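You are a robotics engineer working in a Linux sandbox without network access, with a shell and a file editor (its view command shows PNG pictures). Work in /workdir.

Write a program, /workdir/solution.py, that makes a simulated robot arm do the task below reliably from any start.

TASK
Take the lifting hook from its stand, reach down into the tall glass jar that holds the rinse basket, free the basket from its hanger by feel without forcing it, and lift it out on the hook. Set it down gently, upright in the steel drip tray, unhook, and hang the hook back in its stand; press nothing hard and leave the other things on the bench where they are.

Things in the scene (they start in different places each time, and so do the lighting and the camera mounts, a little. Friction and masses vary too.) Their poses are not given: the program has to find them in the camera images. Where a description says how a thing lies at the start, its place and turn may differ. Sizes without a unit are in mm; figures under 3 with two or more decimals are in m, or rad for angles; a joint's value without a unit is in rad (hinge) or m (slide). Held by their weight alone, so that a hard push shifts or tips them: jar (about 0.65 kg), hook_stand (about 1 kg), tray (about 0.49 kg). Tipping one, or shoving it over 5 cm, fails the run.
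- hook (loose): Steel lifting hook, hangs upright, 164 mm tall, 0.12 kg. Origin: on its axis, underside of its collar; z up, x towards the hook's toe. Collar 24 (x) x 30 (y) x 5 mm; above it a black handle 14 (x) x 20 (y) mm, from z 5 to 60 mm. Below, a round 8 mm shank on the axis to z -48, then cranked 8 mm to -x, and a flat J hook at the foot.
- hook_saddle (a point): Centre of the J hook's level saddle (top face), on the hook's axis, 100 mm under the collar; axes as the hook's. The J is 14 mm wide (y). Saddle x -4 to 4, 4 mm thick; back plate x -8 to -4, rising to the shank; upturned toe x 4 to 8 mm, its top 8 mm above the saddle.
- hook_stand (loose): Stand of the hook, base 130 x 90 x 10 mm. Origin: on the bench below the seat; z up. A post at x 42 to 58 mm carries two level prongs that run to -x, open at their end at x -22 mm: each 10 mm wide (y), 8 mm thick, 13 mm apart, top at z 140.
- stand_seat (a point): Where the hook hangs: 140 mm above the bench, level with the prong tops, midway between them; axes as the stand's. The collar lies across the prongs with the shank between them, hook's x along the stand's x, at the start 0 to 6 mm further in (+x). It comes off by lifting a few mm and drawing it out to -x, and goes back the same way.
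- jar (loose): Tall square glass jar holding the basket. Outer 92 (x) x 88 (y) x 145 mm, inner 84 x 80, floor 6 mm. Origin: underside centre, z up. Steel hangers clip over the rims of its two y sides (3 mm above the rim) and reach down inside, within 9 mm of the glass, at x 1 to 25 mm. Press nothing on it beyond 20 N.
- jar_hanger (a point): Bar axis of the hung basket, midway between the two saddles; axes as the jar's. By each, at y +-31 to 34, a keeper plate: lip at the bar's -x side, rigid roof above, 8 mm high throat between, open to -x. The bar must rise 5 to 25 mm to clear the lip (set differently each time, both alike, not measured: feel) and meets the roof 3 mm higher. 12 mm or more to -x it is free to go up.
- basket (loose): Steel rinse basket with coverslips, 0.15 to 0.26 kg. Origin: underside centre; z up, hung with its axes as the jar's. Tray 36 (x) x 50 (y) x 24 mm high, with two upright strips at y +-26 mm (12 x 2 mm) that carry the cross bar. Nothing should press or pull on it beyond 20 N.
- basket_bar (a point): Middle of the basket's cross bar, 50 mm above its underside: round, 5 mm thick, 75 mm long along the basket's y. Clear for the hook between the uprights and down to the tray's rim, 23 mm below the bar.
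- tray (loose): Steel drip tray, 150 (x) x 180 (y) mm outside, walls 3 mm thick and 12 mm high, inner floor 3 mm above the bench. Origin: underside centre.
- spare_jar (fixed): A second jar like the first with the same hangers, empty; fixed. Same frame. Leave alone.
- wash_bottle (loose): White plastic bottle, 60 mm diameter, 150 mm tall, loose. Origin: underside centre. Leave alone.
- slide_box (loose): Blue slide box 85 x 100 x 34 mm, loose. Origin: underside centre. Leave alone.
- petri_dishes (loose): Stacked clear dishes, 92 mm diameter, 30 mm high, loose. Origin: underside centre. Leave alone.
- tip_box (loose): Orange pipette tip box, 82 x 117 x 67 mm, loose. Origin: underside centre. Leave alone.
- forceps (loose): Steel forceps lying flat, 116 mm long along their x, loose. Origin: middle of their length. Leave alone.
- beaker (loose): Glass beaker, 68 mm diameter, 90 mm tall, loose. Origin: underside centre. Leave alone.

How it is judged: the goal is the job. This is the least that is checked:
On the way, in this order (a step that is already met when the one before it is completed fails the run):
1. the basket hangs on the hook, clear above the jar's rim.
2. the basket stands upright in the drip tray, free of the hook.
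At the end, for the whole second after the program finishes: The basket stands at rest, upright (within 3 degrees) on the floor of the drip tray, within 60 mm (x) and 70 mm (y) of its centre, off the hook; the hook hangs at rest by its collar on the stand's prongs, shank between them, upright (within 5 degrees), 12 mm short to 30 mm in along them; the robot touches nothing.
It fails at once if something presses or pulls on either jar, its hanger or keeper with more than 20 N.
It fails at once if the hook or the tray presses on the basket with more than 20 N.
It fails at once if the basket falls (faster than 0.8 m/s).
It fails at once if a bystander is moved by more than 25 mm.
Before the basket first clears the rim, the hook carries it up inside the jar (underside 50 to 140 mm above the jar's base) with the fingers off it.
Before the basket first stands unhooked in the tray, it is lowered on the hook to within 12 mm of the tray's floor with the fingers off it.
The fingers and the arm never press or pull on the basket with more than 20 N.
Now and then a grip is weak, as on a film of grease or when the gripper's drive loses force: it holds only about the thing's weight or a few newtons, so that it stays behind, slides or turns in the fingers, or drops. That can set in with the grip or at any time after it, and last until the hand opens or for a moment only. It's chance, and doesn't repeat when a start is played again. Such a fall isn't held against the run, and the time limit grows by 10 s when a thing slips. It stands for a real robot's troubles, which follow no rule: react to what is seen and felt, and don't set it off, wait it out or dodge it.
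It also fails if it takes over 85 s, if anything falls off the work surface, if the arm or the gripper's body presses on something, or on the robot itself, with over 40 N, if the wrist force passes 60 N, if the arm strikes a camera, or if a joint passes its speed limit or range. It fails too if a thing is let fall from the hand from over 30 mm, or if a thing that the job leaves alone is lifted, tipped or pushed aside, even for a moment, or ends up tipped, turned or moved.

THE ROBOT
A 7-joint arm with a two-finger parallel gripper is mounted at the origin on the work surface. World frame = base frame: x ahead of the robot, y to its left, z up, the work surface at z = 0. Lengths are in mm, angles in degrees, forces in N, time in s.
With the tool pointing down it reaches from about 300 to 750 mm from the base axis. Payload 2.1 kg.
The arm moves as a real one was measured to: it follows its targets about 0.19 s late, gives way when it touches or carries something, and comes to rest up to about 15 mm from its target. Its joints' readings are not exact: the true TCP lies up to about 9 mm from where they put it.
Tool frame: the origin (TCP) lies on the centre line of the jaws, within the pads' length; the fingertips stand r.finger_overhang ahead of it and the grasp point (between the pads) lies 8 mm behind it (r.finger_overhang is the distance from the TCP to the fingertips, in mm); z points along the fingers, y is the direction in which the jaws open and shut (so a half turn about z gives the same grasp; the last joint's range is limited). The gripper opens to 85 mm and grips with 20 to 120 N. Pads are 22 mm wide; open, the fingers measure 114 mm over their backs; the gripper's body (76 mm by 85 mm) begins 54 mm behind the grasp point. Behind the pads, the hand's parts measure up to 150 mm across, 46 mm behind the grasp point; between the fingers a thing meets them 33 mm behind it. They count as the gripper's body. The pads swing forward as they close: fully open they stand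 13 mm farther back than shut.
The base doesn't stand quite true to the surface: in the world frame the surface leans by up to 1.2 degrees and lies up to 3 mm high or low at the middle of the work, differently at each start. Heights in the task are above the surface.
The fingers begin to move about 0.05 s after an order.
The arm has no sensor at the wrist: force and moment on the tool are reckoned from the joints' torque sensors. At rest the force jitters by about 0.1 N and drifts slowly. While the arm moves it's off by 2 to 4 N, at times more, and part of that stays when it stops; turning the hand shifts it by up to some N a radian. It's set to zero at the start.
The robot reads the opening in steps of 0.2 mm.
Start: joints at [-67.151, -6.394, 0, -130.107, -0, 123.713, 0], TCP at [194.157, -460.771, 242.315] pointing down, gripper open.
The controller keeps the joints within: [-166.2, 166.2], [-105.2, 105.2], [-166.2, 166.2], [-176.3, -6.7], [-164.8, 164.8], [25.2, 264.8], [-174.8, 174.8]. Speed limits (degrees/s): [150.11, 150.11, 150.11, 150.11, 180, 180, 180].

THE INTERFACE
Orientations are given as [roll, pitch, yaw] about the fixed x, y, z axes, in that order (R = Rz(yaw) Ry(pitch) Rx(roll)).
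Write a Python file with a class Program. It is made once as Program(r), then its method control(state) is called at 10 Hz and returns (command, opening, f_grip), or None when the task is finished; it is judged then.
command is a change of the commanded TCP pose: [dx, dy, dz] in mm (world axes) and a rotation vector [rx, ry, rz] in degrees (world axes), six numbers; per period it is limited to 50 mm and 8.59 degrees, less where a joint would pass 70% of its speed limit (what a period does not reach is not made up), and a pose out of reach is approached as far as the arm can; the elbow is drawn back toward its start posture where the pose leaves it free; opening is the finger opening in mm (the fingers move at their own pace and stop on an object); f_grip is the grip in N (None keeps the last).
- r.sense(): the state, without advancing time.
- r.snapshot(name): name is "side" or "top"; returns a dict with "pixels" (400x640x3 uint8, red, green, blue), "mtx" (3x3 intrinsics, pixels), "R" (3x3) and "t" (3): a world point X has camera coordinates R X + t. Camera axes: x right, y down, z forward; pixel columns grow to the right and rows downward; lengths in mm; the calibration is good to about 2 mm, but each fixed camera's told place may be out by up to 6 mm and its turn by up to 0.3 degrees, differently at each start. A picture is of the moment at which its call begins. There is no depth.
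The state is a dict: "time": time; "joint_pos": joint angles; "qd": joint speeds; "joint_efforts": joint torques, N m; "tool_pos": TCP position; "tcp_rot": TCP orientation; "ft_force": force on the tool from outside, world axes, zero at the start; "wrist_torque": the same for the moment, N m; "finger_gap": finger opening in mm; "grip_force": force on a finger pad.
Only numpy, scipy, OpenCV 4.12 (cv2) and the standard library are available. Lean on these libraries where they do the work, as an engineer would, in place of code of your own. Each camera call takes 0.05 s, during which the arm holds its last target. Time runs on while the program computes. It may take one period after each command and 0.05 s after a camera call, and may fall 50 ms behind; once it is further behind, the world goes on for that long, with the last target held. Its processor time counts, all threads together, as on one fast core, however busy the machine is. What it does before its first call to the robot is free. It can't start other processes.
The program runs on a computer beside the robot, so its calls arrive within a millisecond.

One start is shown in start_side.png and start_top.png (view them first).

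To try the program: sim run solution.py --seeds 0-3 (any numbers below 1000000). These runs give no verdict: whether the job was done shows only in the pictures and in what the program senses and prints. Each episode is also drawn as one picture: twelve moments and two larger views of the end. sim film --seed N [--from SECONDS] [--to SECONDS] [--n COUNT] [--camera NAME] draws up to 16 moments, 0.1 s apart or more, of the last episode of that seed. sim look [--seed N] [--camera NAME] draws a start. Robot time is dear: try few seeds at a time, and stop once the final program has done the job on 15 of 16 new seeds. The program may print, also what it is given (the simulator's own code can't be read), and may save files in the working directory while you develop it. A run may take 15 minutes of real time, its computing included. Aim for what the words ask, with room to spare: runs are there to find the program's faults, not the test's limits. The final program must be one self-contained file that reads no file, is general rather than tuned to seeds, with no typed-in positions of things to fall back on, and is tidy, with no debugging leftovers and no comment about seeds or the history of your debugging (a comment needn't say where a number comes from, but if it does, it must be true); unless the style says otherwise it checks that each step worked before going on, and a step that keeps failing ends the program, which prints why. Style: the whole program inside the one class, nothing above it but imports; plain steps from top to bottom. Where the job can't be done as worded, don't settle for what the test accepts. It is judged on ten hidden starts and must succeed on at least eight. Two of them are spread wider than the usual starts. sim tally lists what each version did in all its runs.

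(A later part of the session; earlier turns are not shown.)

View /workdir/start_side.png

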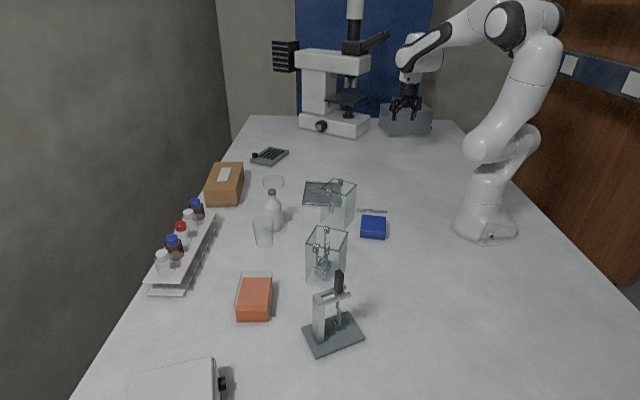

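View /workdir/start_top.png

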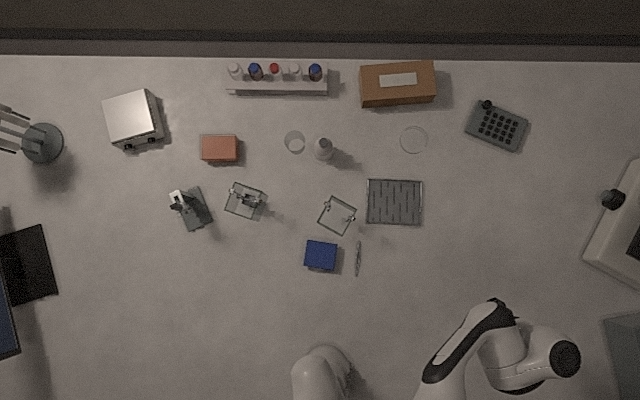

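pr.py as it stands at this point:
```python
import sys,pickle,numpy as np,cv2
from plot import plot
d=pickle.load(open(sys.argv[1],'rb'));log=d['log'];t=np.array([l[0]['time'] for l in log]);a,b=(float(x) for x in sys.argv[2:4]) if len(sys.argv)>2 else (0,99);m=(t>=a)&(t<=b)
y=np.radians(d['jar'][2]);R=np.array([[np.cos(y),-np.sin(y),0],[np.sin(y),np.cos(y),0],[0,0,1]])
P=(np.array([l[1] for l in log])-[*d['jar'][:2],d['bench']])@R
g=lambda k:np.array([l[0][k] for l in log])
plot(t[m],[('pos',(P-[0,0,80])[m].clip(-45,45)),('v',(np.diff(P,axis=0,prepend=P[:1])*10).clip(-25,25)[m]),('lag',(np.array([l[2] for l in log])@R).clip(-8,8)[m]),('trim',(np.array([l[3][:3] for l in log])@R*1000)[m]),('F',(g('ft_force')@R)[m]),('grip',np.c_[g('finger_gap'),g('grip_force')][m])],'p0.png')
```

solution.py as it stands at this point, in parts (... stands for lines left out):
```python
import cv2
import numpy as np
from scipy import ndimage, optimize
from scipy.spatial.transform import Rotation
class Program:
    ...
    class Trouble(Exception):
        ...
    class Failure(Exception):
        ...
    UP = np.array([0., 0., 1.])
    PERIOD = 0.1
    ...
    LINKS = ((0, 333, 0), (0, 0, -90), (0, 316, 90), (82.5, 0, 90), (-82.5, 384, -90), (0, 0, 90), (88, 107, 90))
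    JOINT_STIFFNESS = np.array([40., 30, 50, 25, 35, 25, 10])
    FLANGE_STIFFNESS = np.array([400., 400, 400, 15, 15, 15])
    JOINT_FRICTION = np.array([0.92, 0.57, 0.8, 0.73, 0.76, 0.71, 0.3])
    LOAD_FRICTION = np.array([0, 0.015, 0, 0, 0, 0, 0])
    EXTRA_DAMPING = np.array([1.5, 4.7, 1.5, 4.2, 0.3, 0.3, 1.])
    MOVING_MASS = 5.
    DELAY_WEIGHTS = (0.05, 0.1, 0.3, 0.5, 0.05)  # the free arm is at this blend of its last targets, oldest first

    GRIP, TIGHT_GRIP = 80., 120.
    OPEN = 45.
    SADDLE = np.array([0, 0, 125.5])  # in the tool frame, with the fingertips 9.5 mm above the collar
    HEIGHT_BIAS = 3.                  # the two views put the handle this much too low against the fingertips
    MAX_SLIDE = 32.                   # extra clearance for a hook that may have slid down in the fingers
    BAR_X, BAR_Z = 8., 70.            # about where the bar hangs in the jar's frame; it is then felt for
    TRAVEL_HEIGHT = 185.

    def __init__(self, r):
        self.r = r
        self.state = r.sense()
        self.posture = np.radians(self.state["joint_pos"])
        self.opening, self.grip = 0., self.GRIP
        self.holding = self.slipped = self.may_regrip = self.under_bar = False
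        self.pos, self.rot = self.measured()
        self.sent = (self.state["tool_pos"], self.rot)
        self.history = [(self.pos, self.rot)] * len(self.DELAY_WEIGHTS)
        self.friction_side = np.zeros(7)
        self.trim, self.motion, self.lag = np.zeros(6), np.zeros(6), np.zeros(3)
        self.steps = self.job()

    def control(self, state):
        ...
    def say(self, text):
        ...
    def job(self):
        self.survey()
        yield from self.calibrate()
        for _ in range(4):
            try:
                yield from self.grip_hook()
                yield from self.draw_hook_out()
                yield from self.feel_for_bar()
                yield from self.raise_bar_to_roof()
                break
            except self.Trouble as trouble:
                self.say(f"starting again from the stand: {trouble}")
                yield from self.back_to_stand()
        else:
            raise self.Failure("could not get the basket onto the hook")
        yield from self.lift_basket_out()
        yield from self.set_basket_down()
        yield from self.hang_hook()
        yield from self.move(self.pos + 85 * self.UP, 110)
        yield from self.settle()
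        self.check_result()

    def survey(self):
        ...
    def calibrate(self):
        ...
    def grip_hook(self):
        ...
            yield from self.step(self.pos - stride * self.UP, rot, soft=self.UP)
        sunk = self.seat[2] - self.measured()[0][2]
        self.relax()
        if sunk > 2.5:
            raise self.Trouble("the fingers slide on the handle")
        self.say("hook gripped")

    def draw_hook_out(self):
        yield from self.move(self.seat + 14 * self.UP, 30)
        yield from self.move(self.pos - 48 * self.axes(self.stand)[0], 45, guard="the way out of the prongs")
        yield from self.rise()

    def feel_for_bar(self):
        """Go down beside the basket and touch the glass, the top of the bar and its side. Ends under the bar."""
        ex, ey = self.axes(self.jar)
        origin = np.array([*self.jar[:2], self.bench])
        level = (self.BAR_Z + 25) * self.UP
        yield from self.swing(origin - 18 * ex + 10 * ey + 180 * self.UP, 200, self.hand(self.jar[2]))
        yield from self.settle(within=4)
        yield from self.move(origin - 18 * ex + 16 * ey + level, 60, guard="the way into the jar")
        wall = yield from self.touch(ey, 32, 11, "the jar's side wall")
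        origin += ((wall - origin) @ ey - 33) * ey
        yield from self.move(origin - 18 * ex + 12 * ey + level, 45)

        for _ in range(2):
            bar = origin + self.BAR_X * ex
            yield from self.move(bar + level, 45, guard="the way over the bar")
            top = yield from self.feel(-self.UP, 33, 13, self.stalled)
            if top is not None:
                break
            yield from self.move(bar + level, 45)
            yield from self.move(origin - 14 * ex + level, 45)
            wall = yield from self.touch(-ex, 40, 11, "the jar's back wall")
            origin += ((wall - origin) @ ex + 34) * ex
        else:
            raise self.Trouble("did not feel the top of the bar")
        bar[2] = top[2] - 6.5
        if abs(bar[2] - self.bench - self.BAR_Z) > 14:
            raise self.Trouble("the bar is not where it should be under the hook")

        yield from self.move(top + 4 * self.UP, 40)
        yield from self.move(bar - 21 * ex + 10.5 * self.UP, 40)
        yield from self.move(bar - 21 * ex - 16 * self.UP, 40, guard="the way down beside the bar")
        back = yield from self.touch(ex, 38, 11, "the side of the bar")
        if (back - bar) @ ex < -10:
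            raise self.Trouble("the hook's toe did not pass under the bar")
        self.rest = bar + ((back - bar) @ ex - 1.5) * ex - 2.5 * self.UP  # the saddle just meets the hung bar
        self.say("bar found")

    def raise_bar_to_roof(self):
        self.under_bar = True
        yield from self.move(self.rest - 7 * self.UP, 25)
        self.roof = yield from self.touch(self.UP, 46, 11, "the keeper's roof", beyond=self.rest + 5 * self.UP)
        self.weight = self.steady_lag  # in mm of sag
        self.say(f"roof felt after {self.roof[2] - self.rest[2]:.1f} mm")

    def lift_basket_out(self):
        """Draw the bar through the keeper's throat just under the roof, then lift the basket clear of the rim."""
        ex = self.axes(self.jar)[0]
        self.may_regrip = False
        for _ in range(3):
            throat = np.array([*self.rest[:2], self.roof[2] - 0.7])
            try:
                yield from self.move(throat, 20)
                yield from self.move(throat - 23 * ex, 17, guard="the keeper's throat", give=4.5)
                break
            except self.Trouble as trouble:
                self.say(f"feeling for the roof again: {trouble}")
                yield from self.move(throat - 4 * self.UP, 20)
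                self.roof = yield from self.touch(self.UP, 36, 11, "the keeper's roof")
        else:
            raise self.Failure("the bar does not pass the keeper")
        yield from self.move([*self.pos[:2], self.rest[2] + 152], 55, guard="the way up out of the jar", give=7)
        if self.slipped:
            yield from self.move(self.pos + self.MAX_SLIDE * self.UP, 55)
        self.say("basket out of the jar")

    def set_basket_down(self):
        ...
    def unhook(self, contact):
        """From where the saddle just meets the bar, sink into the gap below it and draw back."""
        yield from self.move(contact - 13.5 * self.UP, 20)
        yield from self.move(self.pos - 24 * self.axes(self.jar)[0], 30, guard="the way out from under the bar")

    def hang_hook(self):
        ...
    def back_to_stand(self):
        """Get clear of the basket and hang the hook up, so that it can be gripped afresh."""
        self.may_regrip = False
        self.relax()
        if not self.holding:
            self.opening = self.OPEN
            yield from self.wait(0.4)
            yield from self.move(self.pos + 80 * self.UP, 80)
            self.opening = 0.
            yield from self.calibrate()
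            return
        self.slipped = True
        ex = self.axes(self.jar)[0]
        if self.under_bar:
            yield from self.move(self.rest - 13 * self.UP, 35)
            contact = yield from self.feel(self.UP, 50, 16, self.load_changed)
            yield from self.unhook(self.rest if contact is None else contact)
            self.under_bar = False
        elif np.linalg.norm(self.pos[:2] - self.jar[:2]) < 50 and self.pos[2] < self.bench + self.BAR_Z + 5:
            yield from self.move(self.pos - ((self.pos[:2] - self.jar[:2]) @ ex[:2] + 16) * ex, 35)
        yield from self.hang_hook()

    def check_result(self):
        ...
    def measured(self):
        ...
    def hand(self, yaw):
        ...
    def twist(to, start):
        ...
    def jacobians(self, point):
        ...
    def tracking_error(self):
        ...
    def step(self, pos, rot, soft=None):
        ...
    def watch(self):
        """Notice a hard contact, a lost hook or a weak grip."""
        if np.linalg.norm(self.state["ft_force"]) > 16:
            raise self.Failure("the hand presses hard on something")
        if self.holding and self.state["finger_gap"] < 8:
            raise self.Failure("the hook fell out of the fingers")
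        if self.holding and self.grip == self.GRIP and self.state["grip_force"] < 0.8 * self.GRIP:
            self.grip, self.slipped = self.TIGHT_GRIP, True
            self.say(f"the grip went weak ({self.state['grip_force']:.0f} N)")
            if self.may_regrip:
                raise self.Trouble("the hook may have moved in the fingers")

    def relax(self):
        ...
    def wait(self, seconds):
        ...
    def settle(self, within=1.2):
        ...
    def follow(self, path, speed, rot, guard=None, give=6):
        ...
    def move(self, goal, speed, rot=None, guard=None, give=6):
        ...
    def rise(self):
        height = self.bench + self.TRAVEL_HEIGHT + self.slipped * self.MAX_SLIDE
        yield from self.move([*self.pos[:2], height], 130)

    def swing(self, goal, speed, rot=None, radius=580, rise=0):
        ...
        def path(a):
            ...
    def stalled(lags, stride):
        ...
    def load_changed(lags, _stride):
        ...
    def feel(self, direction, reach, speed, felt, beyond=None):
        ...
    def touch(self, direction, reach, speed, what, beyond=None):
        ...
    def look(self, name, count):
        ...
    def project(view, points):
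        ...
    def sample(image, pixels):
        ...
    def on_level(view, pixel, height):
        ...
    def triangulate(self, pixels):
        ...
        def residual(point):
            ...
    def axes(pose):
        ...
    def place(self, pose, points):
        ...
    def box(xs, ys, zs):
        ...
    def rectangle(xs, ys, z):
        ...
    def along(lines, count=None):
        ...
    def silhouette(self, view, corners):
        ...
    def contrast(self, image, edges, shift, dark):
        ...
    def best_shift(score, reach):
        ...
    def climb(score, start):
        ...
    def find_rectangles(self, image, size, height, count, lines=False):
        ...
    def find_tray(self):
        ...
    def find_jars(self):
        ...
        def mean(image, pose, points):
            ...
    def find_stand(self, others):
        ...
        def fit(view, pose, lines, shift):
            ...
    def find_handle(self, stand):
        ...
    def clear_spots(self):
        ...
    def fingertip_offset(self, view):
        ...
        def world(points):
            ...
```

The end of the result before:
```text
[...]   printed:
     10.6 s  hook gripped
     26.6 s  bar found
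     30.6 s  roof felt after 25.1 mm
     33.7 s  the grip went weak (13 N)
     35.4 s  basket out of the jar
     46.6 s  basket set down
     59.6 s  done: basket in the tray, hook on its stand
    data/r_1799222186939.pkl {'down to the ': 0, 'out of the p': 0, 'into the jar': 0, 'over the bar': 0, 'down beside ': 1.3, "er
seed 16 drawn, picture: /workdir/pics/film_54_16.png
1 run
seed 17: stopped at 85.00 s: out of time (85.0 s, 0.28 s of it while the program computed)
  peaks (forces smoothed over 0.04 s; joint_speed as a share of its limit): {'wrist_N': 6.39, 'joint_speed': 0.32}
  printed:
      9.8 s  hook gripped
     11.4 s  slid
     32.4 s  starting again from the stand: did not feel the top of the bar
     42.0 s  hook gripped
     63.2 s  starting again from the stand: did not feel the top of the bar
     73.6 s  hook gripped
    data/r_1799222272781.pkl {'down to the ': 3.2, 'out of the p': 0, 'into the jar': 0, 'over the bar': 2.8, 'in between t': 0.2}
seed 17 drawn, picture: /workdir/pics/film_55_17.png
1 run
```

```bash
cd /workdir; python3 pr.py data/r_1799222272781.pkl 10 64;  python3 -c "
import pickle;d=pickle.load(open('data/r_1799222272781.pkl','rb'));print(d['jar'],d['stand'],d['seat'])"; sim film --seed 17 --from 50 --to 63 --n 4 --camera side
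```

View /workdir/p0.png

View /workdir/pics/film_55_17.png

```text
[515.04328658  41.36361567  -5.98919835] [497.18717214 313.81498403   5.84521549] [515.5091143  296.55802351  42.27741411]
picture: /workdir/pics/part_1_17.png
```

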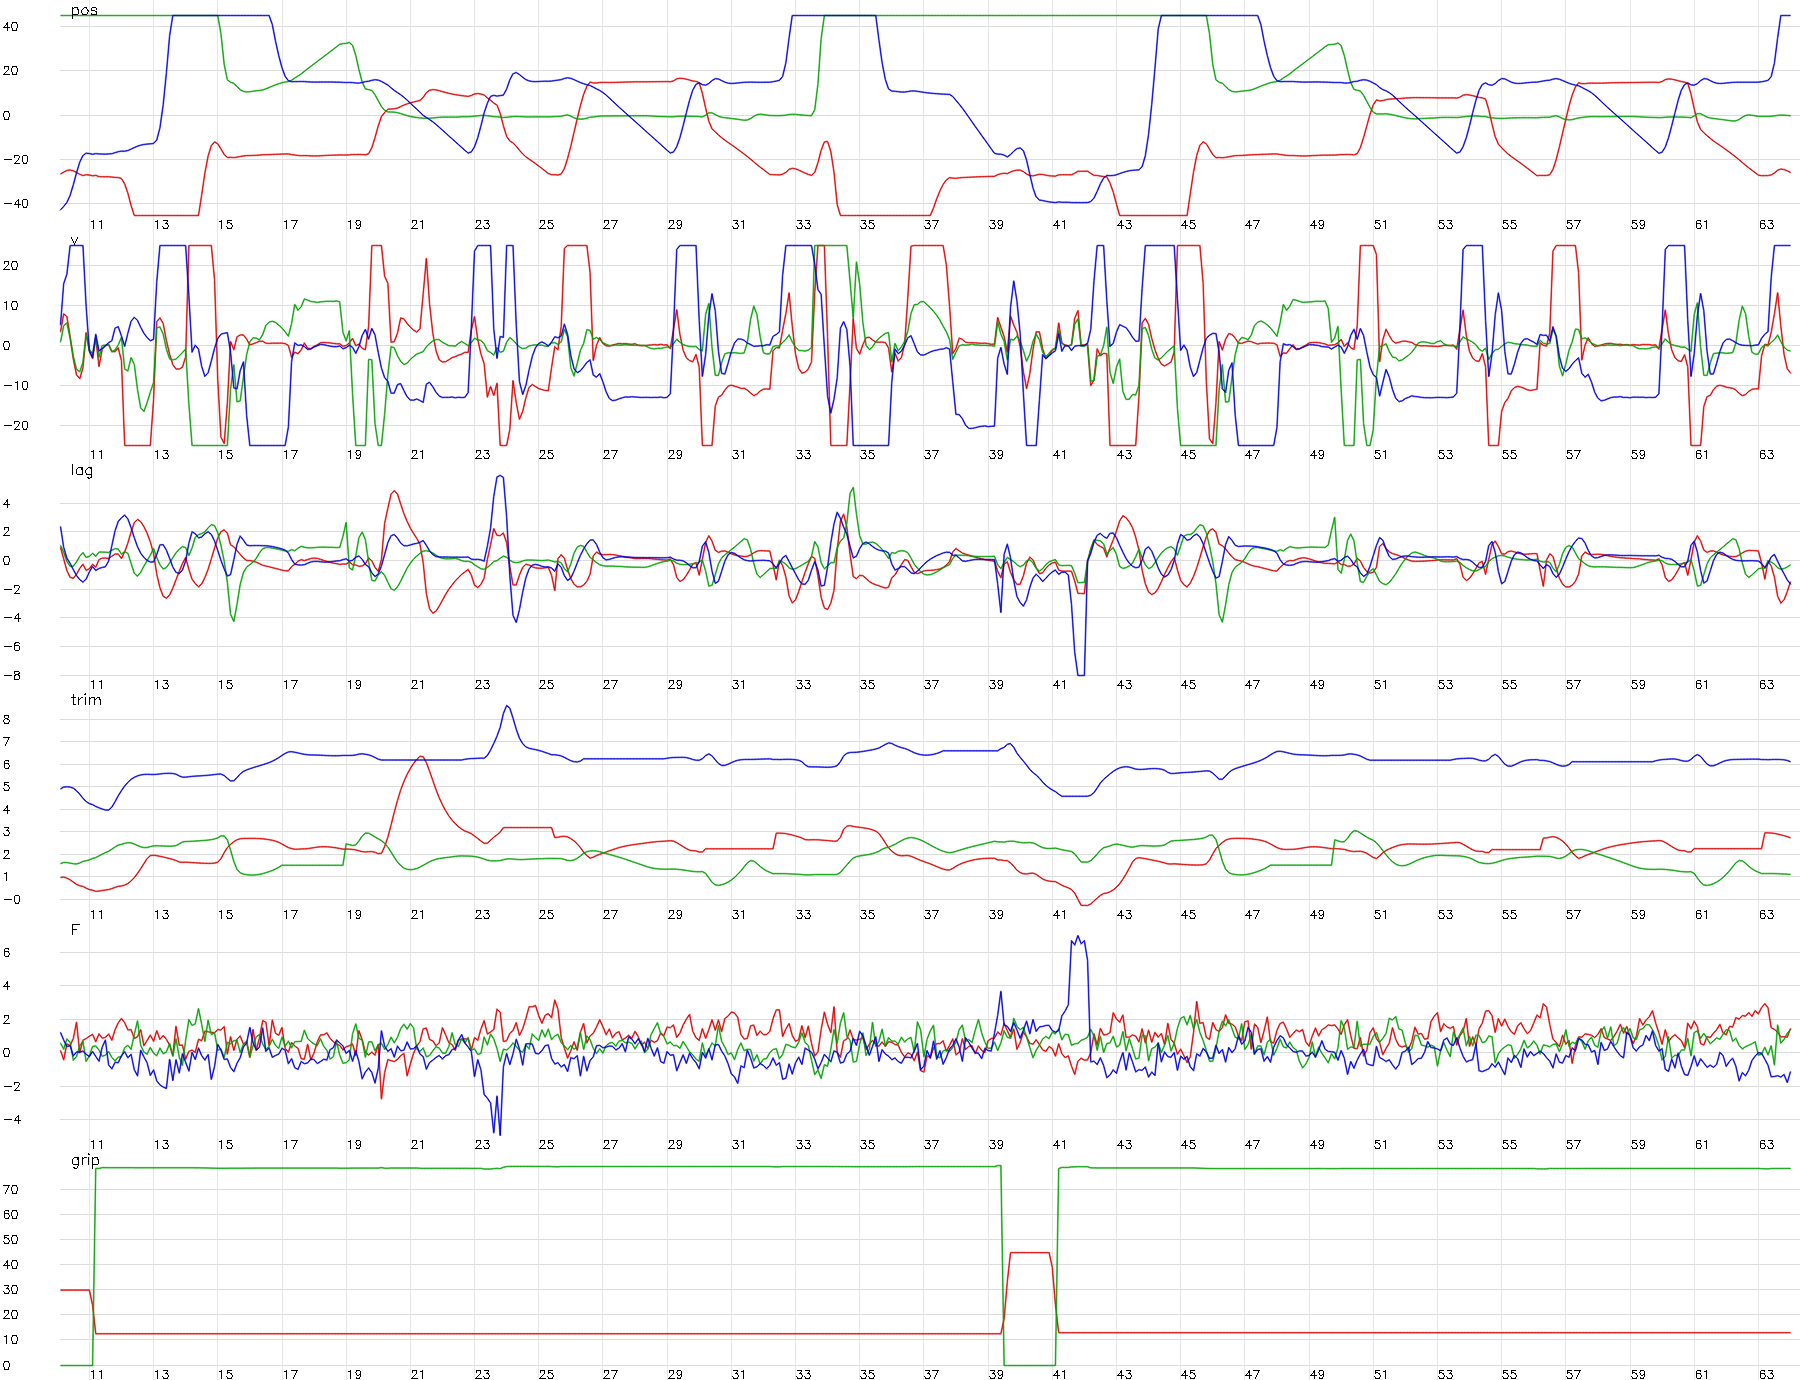

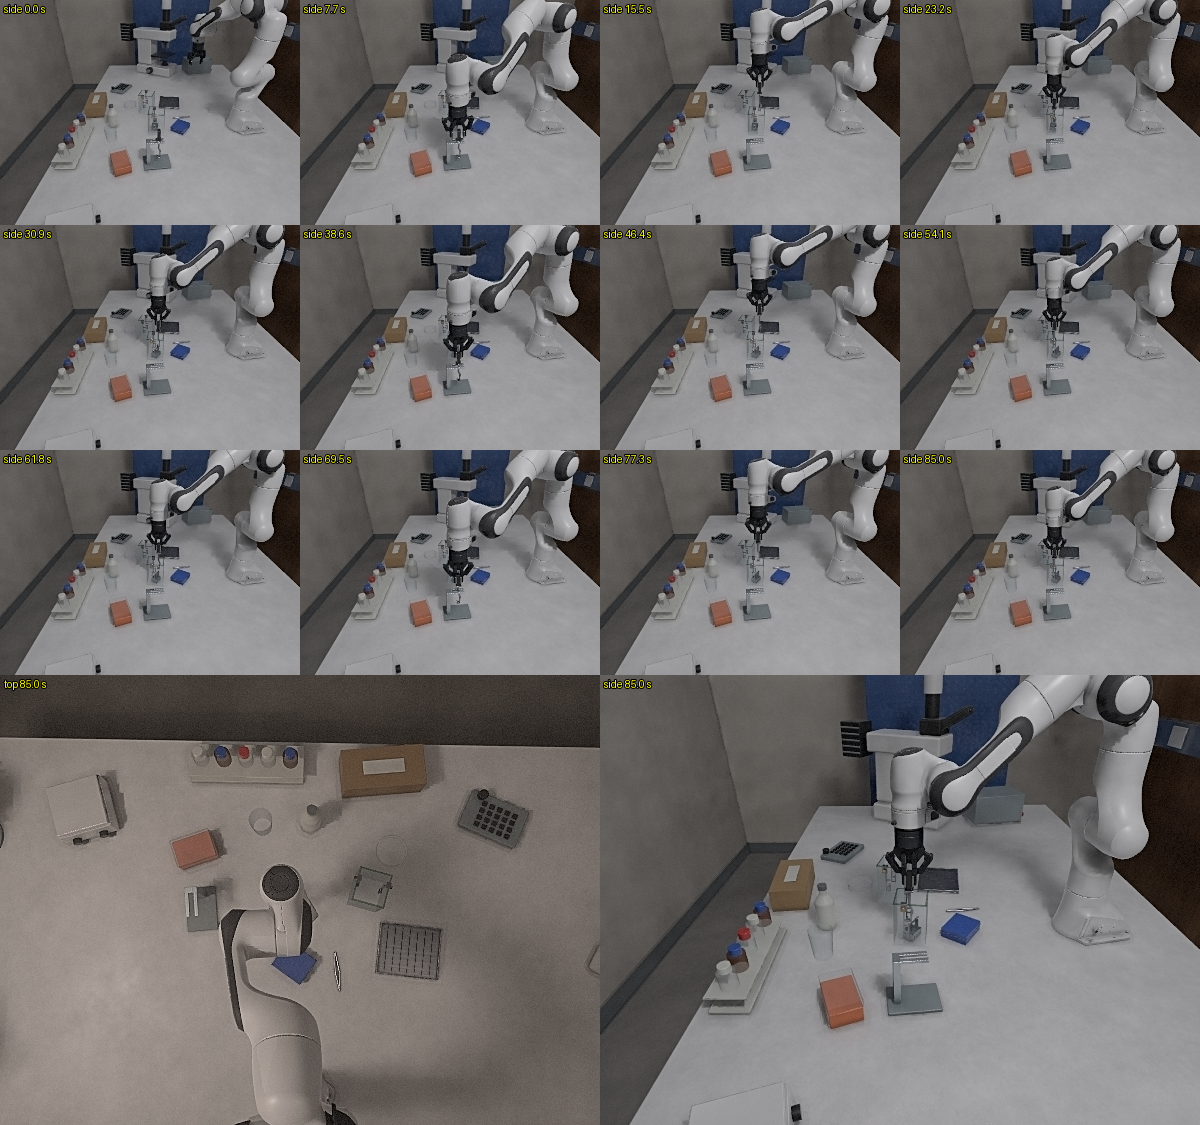

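```bash
cd /workdir; python3 - <<'E'
s=open('solution.py').read()
def rep(a,b):
    global s
    assert s.count(a)==1,a
    s=s.replace(a,b)
a=s.index("    def feel_for_bar("); b=s.index("    def raise_bar_to_roof(")
s=s[:a]+'''    def enter_jar(self):
        """Go down into the free half of the jar, to well above the bar."""
        inside = self.place(self.jar, [-18, 14, self.bench + self.BAR_Z + 40])
        yield from self.swing([*inside[:2], self.bench + self.TRAVEL_HEIGHT], 200, self.hand(self.jar[2]))
        yield from self.settle(within=4)
        yield from self.move(inside, 65, guard="the way into the jar")

    def feel_for_bar(self):
        """Touch the glass to find the middle of the bar, and the bar's top to find its height."""
        ex, ey = self.axes(self.jar)
        middle = np.array([*self.jar[:2], self.pos[2]])
        wall = yield from self.touch(ey, 34, 11, "the jar's side wall")
        middle += ((wall - middle) @ ey - 33) * ey
        yield from self.move(middle - 18 * ex + 12 * ey, 45)
        for last_try in (False, True):
            above = middle + self.BAR_X * ex
            yield from self.move(above, 45, guard="the way over the bar", give=4)
            top = yield from self.feel(-self.UP, 48, 16, self.stalled)
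            if top is not None:
                break
            if last_try:
                raise self.Trouble("did not feel the top of the bar")
            yield from self.move(above, 45, guard="the way back up", give=4)
            yield from self.move(middle - 14 * ex, 45)
            wall = yield from self.touch(-ex, 40, 11, "the jar's back wall")
            middle += ((wall - middle) @ ex + 34) * ex
        yield from self.move(top + 4 * self.UP, 40)
        if abs(top[2] - 6.5 - self.bench - self.BAR_Z) > 14:
            raise self.Trouble("the hook does not meet the bar at the right height")
        self.bar = np.array([*above[:2], top[2] - 6.5])

    def reach_under_bar(self):
        """Sink beside the bar and creep under it until the hook's back plate touches it."""
        ex = self.axes(self.jar)[0]
        beside = self.bar - 21 * ex
        yield from self.move(beside + 10.5 * self.UP, 40)
        yield from self.move(beside - 16 * self.UP, 40, guard="the way down beside the bar")
        back = yield from self.touch(ex, 38, 11, "the side of the bar")
        if (back - self.bar) @ ex < -10:
            raise self.Trouble("the hook's toe did not pass under the bar")
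        self.rest = self.bar + ((back - self.bar) @ ex - 1.5) * ex - 2.5 * self.UP  # the saddle meets the hung bar
        self.say("hook under the bar")

'''+s[b:]
rep('''                yield from self.feel_for_bar()
''','''                yield from self.enter_jar()
                if self.bar is None:
                    yield from self.feel_for_bar()
                yield from self.reach_under_bar()
''')
rep('''                yield from self.back_to_stand()
''','''                if not self.slipped:  # with no slip to explain the trouble, what was felt so far is in doubt
                    self.bar = None
                yield from self.back_to_stand()
''')
rep("        self.pos, self.rot = self.measured()\n        self.sent","        self.bar = None\n        self.pos, self.rot = self.measured()\n        self.sent")
rep("TRAVEL_HEIGHT = 185.","TRAVEL_HEIGHT = 190.")
rep('''        ex = self.axes(self.jar)[0]
        if self.under_bar:''','''        if self.under_bar:''')
rep('''        elif np.linalg.norm(self.pos[:2] - self.jar[:2]) < 50 and self.pos[2] < self.bench + self.BAR_Z + 5:
            yield from self.move(self.pos - ((self.pos[:2] - self.jar[:2]) @ ex[:2] + 16) * ex, 35)
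''','''        elif np.linalg.norm(self.pos[:2] - self.jar[:2]) < 50:
            yield from self.move(self.place(self.jar, [-16, 0, self.pos[2]]), 35)
''')
rep('''self.state["grip_force"] < 0.8 * self.GRIP:''','''self.state["grip_force"] < 0.9 * self.GRIP:''')
rep('''            if self.may_regrip:
                raise self.Trouble("the hook may have moved in the fingers")
''','''        if self.slipped and self.may_regrip and np.linalg.norm(self.motion[:3]) < 0.008:  # no jerk in a fast move
            raise self.Trouble("the hook may have moved in the fingers")
''')
rep('''["ft_force"]) > 16''','''["ft_force"]) > 19''')
rep('''    def raise_bar_to_roof(self):
''','''    def raise_bar_to_roof(self):
        """Take the basket's weight and lift slowly until the bar meets the keeper's roof."""
''')
rep('''    def draw_hook_out(self):
''','''    def draw_hook_out(self):
        """Lift the collar off the prongs and draw the shank out of them."""
''')
open('solution.py','w').write(s)
E
python3 -c "
import pickle,glob,numpy as np
for f in sorted(glob.glob('data/r_*'))[-22:]:
    L=pickle.load(open(f,'rb'))['log'];g=np.array([l[0]['grip_force'] for l in L]);print(np.sort(g[g>1])[:4].round(),max(np.linalg.norm(l[0]['ft_force']) for l in L).round(1),end='; ')
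"
mk(){ (cat solution.py devtail.py; echo "TRIG,DELAY,SLIDE=$2"; cat inj.py) > inj_$1.py; }
mk f "'zzz',3,22"; mk d "'under the bar',2.2,0"; mk g "'gripped',4,0"
i=17; for k in f d g; do sim run inj_$k.py --seeds $i | grep -v  -e tip | cut -c1-130; i=$((i+1)); done
```

```text
[78. 78. 78. 78.] 7.1; [78. 78. 78. 78.] 8.0; [2. 3. 3. 4.] 64.1; [4. 5. 5. 6.] 37.9; [78. 78. 78. 78.] 6.5; [78. 78. 78. 78.] 6.6; [78. 78. 78. 78.] 6.9; [78. 78. 78. 78.] 10.7; [78. 78. 78. 78.] 11.0; [78. 78. 78. 78.] 6.3; [78. 78. 78. 78.] 3.4; [78. 78. 78. 78.] 5.1; [13. 13. 13. 13.] 3.9; [78. 78. 78. 78.] 7.1; [78. 78. 78. 78.] 7.4; [13. 78. 78. 78.] 7.0; [13. 78. 78. 78.] 7.8; [13. 78. 78. 78.] 7.5; [8. 8. 8. 8.] 8.0; [8. 8. 8. 8.] 8.0; [13. 78. 78. 78.] 6.6; [78. 78. 78. 78.] 7.8; seed 17: ran (77.96 s, 0.66 s of it while the program computed)
  peaks (forces smoothed over 0.04 s; joint_speed as a share of its limit): {'wrist_N': 6.35, 'joint_speed': 0.32}
  printed:
     10.2 s  hook gripped
     11.8 s  slid
      feel [0.1 1.  0. ] 18.2 of 34 worst free 0.27 [0.7 0.9 0.8 0.9 1.1 1.1] [1.2 2.2 3.1]
      feel [-0. -0. -1.] 13.5 of 48 worst free 0.70 [-1.1 -1.6 -1.5 -0.9 -0.3 -0.1] [-0.1  1.6  3.1]
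     22.2 s  starting again from the stand: the hook does not meet the bar at the right height
      feel [-0. -0. -1.] 27.6 of 66 worst free 0.18 [-0.6 -0.4 -0.4 -0.2 -0.   0. ] [-0.   1.6  3.5]
     32.7 s  hook gripped
      feel [0.1 1.  0. ] 18.2 of 34 worst free 0.27 [0.7 0.9 0.8 0.9 1.1 1.1] [1.2 2.2 3.1]
      feel [-0. -0. -1.] 35.0 of 48 worst free 0.70 [-1.1 -1.6 -1.5 -0.9 -0.3 -0.1] [-0.3  0.8  2.4]
      feel [ 1.  -0.1  0. ] 23.6 of 38 worst free 0.79 [-0.2  0.4 -0.1 -0.3 -0.3 -0.4] [0.5 1.1 2.1]
     48.4 s  hook under the bar
      feel [0. 0. 1.] 16.4 of 46 worst free 2.03 [-0.6 -1.  -1.1 -1.  -0.9 -0.8] [3.  3.9 5. ]
     50.9 s  roof felt after 9.4 mm
     55.4 s  basket out of the jar
      feel [-0. -0. -1.] 29.5 of 46 worst free 0.03 [0.5 0.8 0.7 0.5 0.5 0.5] [0.6 0.9 2.2]
      feel [0. 0. 1.] None of 30 worst free 0.39 [-1.5 -1.4 -1.1 -0.6 -0.3 -0.3] [-0.5 -0.5 -0.5]
     65.9 s  basket set down
      feel [-0. -0. -1.] 18.0 of 34 worst free 0.25 [-0.6 -0.4 -0.4 -0.2  0.   0. ] [0.5 2.1 3.7]
     76.6 s  done: basket in the tray, hook on its stand
    data/r_1799222423295.pkl {'down to the ': 3.1, 'out of the p': 0, 'into the jar': 0, 'over the bar': 0.7, 'in between t': 0.8,
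seed 17 drawn, picture: /workdir/pics/film_56_17.png
1 run
seed 18: ran (58.32 s, 0.32 s of it while the program computed)
  peaks (forces smoothed over 0.04 s; joint_speed as a share of its limit): {'wrist_N': 11.27, 'joint_speed': 0.37}
  printed:
      9.9 s  hook gripped
      feel [0.3 0.9 0. ] 12.8 of 34 worst free 0.15 [-0.2 -0.2 -0.5 -0.5 -0.4 -0.3] [-0.2  0.9  1.9]
      feel [-0. -0. -1.] 31.1 of 48 worst free 0.78 [-1.  -1.6 -1.4 -0.8 -0.2  0. ] [-0.   1.6  3.1]
      feel [ 0.9 -0.3  0. ] 23.9 of 38 worst free 1.18 [-0.2  0.3 -0.4 -0.6 -0.6 -0.5] [1.  1.9 2.9]
     26.1 s  hook under the bar
     28.4 s  the grip went weak (13 N)
     28.4 s  starting again from the stand: the hook may have moved in the fingers
      feel [0. 0. 1.] 5.6 of 50 worst free 0.57 [3.4 2.6 2.4 2.8 3.3 3.5] [3.5 3.5 4.6]
      feel [-0. -0. -1.] 2.7 of 66 worst free 0.00 [-1.2 -0.4  1.1  2.6  4.2] [1.1 2.6 4.2]
     40.8 s  starting again from the stand: the way down to the handle is blocked
     49.3 s  starting again from the stand: the fingers missed the handle
     55.6 s  starting again from the stand: the fingers missed the handle
    data/r_1799222492112.pkl {'down to the ': 12.0, 'out of the p': 0.1, 'into the jar': 0, 'over the bar': 0, 'down beside ': 1.3
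seed 18 drawn, picture: /workdir/pics/film_57_18.png
1 run
seed 19: ran (69.58 s, 0.47 s of it while the program computed)
  peaks (forces smoothed over 0.04 s; joint_speed as a share of its limit): {'wrist_N': 6.63, 'joint_speed': 0.36}
  printed:
      8.7 s  hook gripped
     12.8 s  the grip went weak (13 N)
     13.5 s  starting again from the stand: the hook may have moved in the fingers
      feel [-0. -0. -1.] 50.0 of 66 worst free 0.21 [-0.7 -0.4 -0.4 -0.2  0.   0.1] [-0.   1.5  3.5]
     25.4 s  hook gripped
      feel [0.3 0.9 0. ] 14.8 of 34 worst free 0.11 [ 0.1  0.1 -0.1 -0.1 -0.  -0. ] [0.2 1.1 2.1]
      feel [-0. -0. -1.] 36.5 of 48 worst free 0.82 [-1.3 -1.9 -1.7 -1.  -0.4 -0.2] [-0.3  0.9  2.5]
      feel [ 0.9 -0.3  0. ] 20.3 of 38 worst free -0.01 [-0.2  0.5 -0.1 -0.2 -0.2 -0.3] [-0.6  0.4  1. ]
     41.2 s  hook under the bar
      feel [0. 0. 1.] 34.5 of 46 worst free 2.01 [-1.2 -1.4 -1.4 -1.2 -1.  -0.8] [4.9 5.5 6.7]
     45.5 s  roof felt after 27.5 mm
     49.6 s  basket out of the jar
      feel [-0. -0. -1.] 24.7 of 46 worst free 0.02 [0.5 0.6 0.5 0.5 0.5 0.4] [0.5 1.8 3.1]
      feel [0. 0. 1.] None of 30 worst free 0.46 [-1.5 -1.4 -1.  -0.5 -0.1 -0. ] [-0.3 -0.3 -0.3]
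     58.3 s  basket set down
      feel [-0. -0. -1.] 18.1 of 34 worst free 0.29 [-0.7 -0.5 -0.5 -0.2  0.   0.1] [0.5 2.1 3.7]
     68.2 s  done: basket in the tray, hook on its stand
    data/r_1799222558495.pkl {'down to the ': 1.8, 'out of the p': 0.2, 'in between t': 1.0, 'into the jar': 0, 'over the bar': 0.
seed 19 drawn, picture: /workdir/pics/film_58_19.png
1 run
```

```bash
cd /workdir; python3 pr.py data/r_1799222492112.pkl 24 42
```

View /workdir/p0.png

View /workdir/pics/film_57_18.png

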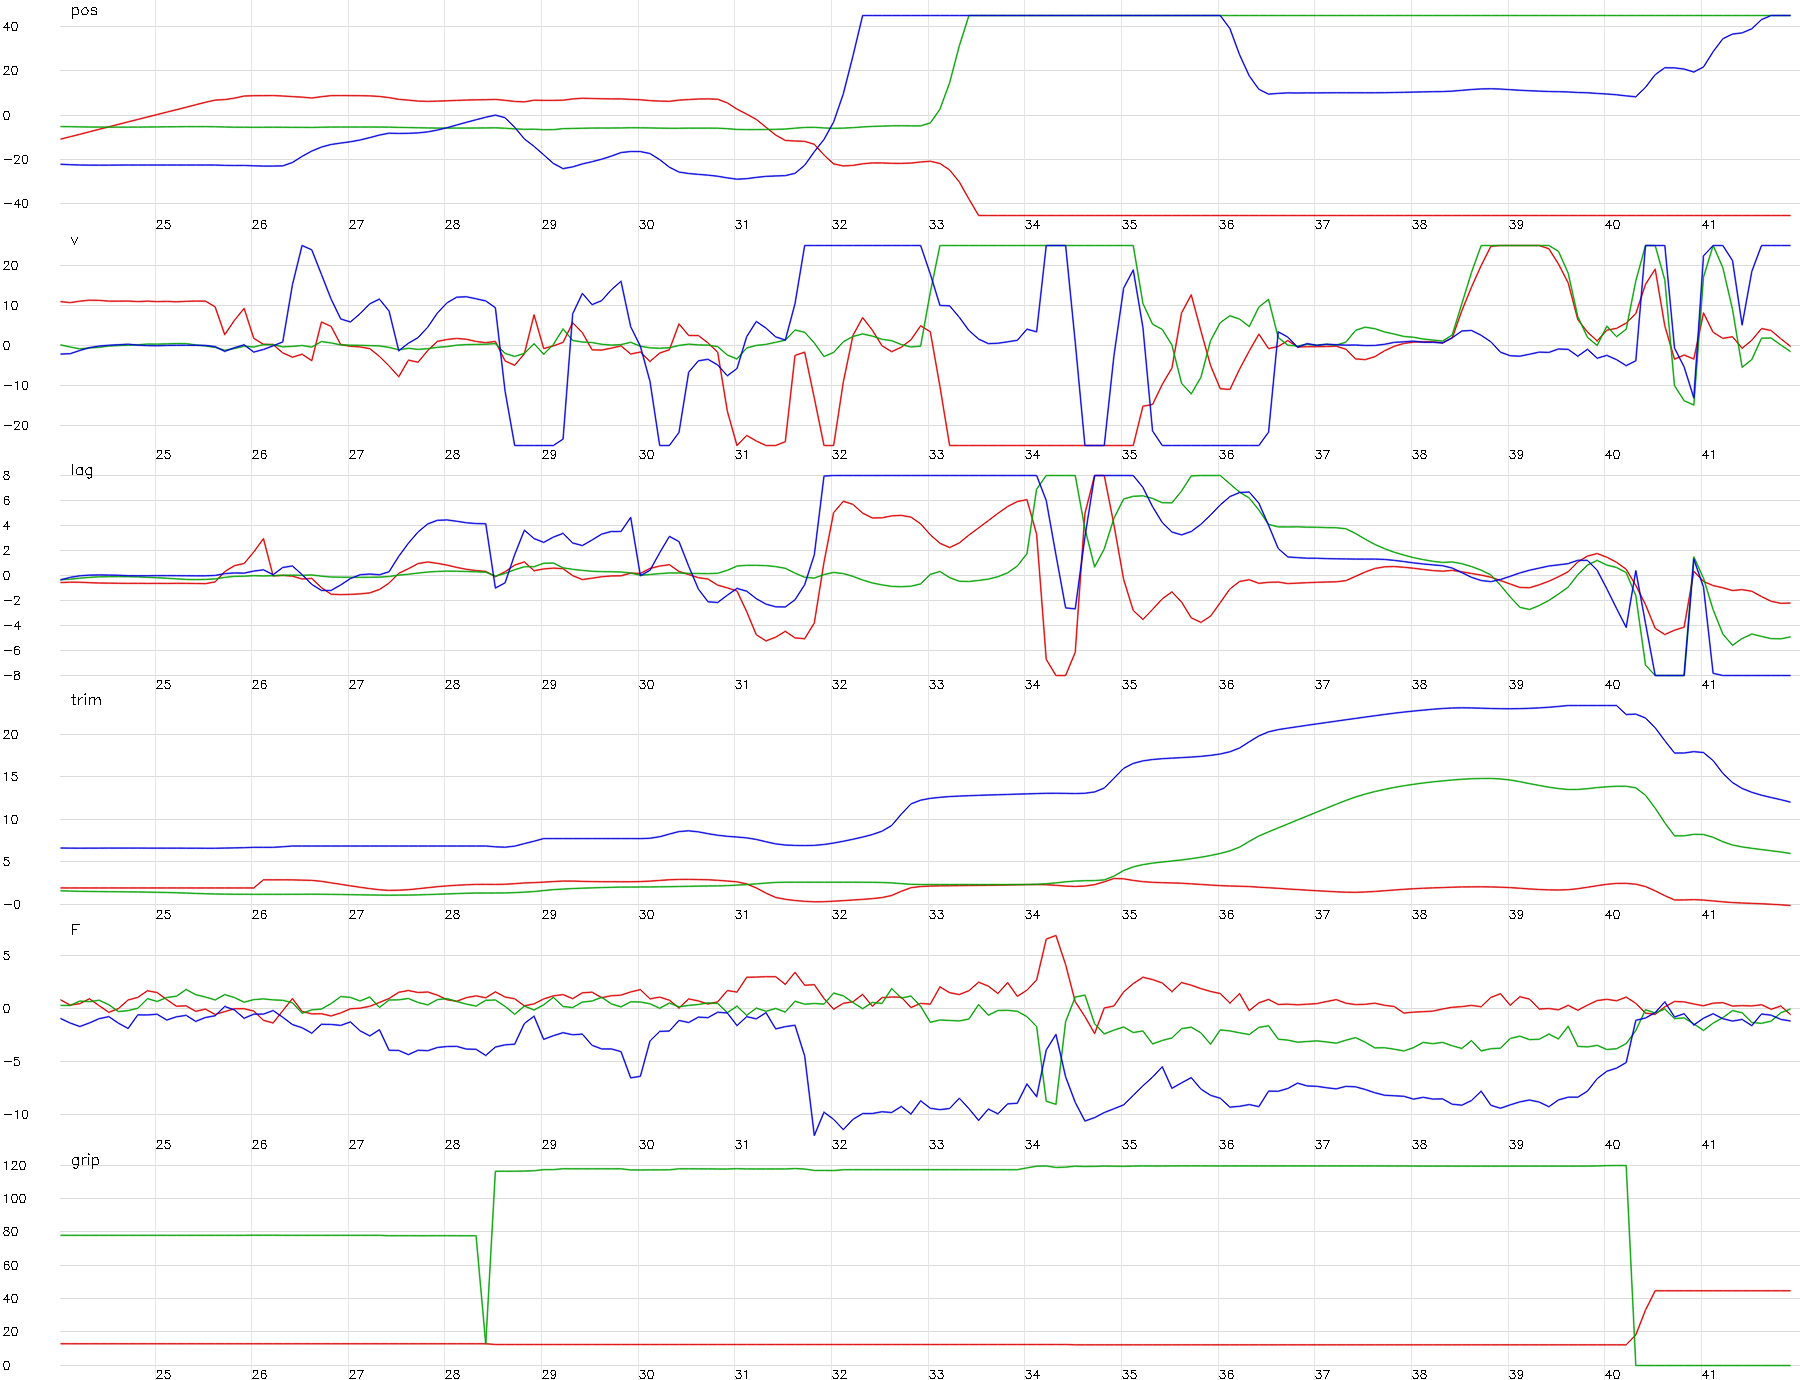

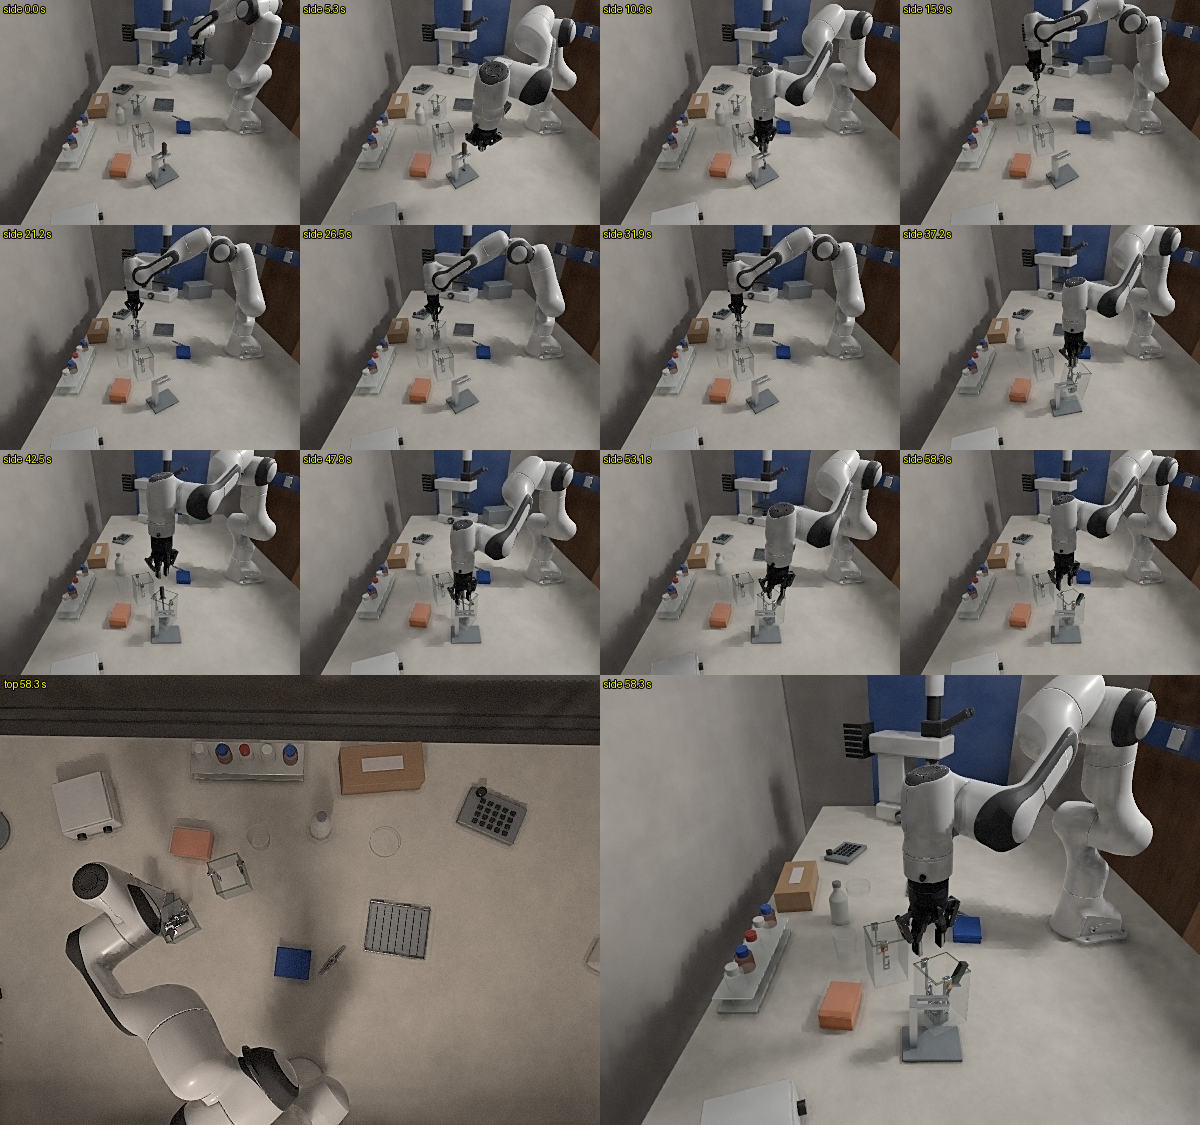

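```bash
cd /workdir; python3 - <<'E'
s=open('solution.py').read()
def rep(a,b):
    global s
    assert s.count(a)==1,a
    s=s.replace(a,b)
rep('''        self.under_bar = True
        yield from self.move(self.rest - 7 * self.UP, 25)
''','''        yield from self.move(self.rest - 7 * self.UP, 25)
        self.under_bar, self.may_regrip = True, False  # a lifted bar may not find its saddles again
''')
rep('''        ex = self.axes(self.jar)[0]
        self.may_regrip = False
''','''        ex = self.axes(self.jar)[0]
''')
rep('''            yield from self.move(self.rest - 13 * self.UP, 35)
''','''            seated = self.rest + 2 * self.axes(self.jar)[0]  # away from the lip, so the bar drops in behind it
            yield from self.move([*seated[:2], self.pos[2]], 20)
            yield from self.move(seated - 13 * self.UP, 25)
''')
rep('''height], 130)''','''height], 120, guard="the way up", give=7)''')
rep('''guard="the way out from under the bar")''','''guard="the way out from under the bar", give=4)''')
open('solution.py','w').write(s)
E
sed -i 's/guard\[8:20\]/guard[4:20]/g' devtail.py
mk(){ (cat solution.py devtail.py; echo "TRIG,DELAY,SLIDE=$2"; cat inj.py) > inj_$1.py; }
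mk d "'under the bar',2.2,0"; mk h "'gripped',14.8,0"
mk i "'zzz',1,0"; cat >> inj_i.py <<'E'
    once = False
    def raise_bar_to_roof(s):
        yield from super().raise_bar_to_roof()
        if not s.once: s.once = True; s.trim[2] -= s.weight / 1000; raise s.Trouble('injected: no roof')
E
sim run inj_d.py --seeds 18 | grep -v  -e tip -e '  feel' | cut -c1-330;sim run inj_h.py --seeds 20 | grep -v  -e tip -e '  feel' | cut -c1-330; sim run inj_i.py --seeds 18 | grep -v  -e tip | cut -c1-330
```

```text
seed 18: ran (59.21 s, 0.41 s of it while the program computed)
  peaks (forces smoothed over 0.04 s; joint_speed as a share of its limit): {'wrist_N': 6.45, 'joint_speed': 0.33}
  printed:
     10.0 s  hook gripped
     26.2 s  hook under the bar
     28.5 s  the grip went weak (13 N)
     29.0 s  roof felt after 11.7 mm
     34.0 s  basket out of the jar
     45.7 s  basket set down
     57.8 s  done: basket in the tray, hook on its stand
    data/r_1799222661636.pkl {'way down to the ': 0, 'way out of the p': 0.1, 'way up': 1.1, 'way into the jar': 0, 'way over the bar': 0.0, 'way down beside ': 1.3, "keeper's throat": 0.2, 'way up out of th': 0.4, 'way out from und': 1.3, 'way in between t': 0.2} last score 0.65
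seed 18 drawn, picture: /workdir/pics/film_59_18.png
1 run
seed 20: ran (74.32 s, 0.42 s of it while the program computed)
  peaks (forces smoothed over 0.04 s; joint_speed as a share of its limit): {'wrist_N': 7.14, 'joint_speed': 0.51}
  printed:
      9.1 s  hook gripped
     24.0 s  the grip went weak (13 N)
     24.0 s  starting again from the stand: the hook may have moved in the fingers
     36.0 s  hook gripped
     46.3 s  hook under the bar
     49.7 s  roof felt after 19.2 mm
     54.0 s  basket out of the jar
     62.7 s  basket set down
     72.9 s  done: basket in the tray, hook on its stand
    data/r_1799222735748.pkl {'way down to the ': 1.8, 'way out of the p': 0.0, 'way up': 1.1, 'way into the jar': 0, 'way over the bar': 0, 'way down beside ': 1.3, 'way in between t': 0.6, "keeper's throat": 0, 'way up out of th': 0.3, 'way out from und': 1.0} last score 0.66
seed 20 drawn, picture: /workdir/pics/film_60_20.png
1 run
seed 18: stopped at 85.00 s: out of time (85.0 s, 0.28 s of it while the program computed)
  peaks (forces smoothed over 0.04 s; joint_speed as a share of its limit): {'wrist_N': 6.51, 'joint_speed': 0.33}
  printed:
      9.9 s  hook gripped
      feel [0.3 0.9 0. ] 12.3 of 34 worst free 0.14 [-0.1 -0.2 -0.5 -0.5 -0.3 -0.3] [-0.6  0.2  1.3]
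      feel [-0. -0. -1.] 31.1 of 48 worst free 0.78 [-1.  -1.6 -1.4 -0.7 -0.2  0. ] [-0.   1.6  3.1]
      feel [ 0.9 -0.3  0. ] 23.4 of 38 worst free 1.13 [-0.2  0.3 -0.4 -0.6 -0.6 -0.5] [1.3 2.4 3.4]
     26.1 s  hook under the bar
      feel [0. 0. 1.] 18.6 of 46 worst free 2.11 [-0.8 -1.3 -1.3 -0.9 -0.4  0. ] [4.2 4.9 6. ]
     28.9 s  roof felt after 11.6 mm
     28.9 s  starting again from the stand: injected: no roof
      feel [0. 0. 1.] 14.7 of 50 worst free 0.71 [-2.6 -2.6 -2.2 -1.5 -1.  -0.9] [-0.7  0.8  2. ]
      feel [-0. -0. -1.] 50.1 of 66 worst free 0.21 [-0.7 -0.4 -0.4 -0.2 -0.   0. ] [-0.1  1.4  3.4]
     45.0 s  hook gripped
      feel [0.3 0.9 0. ] 12.4 of 34 worst free 0.13 [-0.2 -0.2 -0.5 -0.5 -0.4 -0.3] [-0.6  0.2  1.3]
      feel [-0. -0. -1.] 30.2 of 48 worst free 0.78 [-1.  -1.6 -1.4 -0.7 -0.2  0.1] [-0.2  0.8  2.4]
      feel [ 0.9 -0.3  0. ] 23.1 of 38 worst free 0.03 [-0.1  0.3 -0.4 -0.6 -0.6 -0.5] [-0.6  0.5  1.6]
     60.9 s  hook under the bar
      feel [0. 0. 1.] 18.6 of 46 worst free 1.97 [-0.5 -0.9 -0.8 -0.5 -0.1  0.1] [4.3 5.  6.1]
     63.7 s  roof felt after 11.6 mm
     68.1 s  basket out of the jar
      feel [-0. -0. -1.] 26.7 of 46 worst free 0.01 [0.5 0.8 0.7 0.5 0.5 0.5] [0.6 0.9 2.4]
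      feel [0. 0. 1.] None of 30 worst free 0.33 [-1.2 -1.  -0.7 -0.3 -0.1 -0.1] [-0.3 -0.2 -0.2]
     77.3 s  basket set down
    data/r_1799222833150.pkl {'way down to the ': 1.6, 'way out of the p': 0.1, 'way up': 1.1, 'way into the jar': 0, 'way over the bar': 0.0, 'way down beside ': 1.3, 'way out from und': 1.8, 'way in between t': 0.5, "keeper's throat": 0, 'way up out of th': 0.4} last score 0.64
seed 18 drawn, picture: /workdir/pics/film_61_18.png
1 run
```

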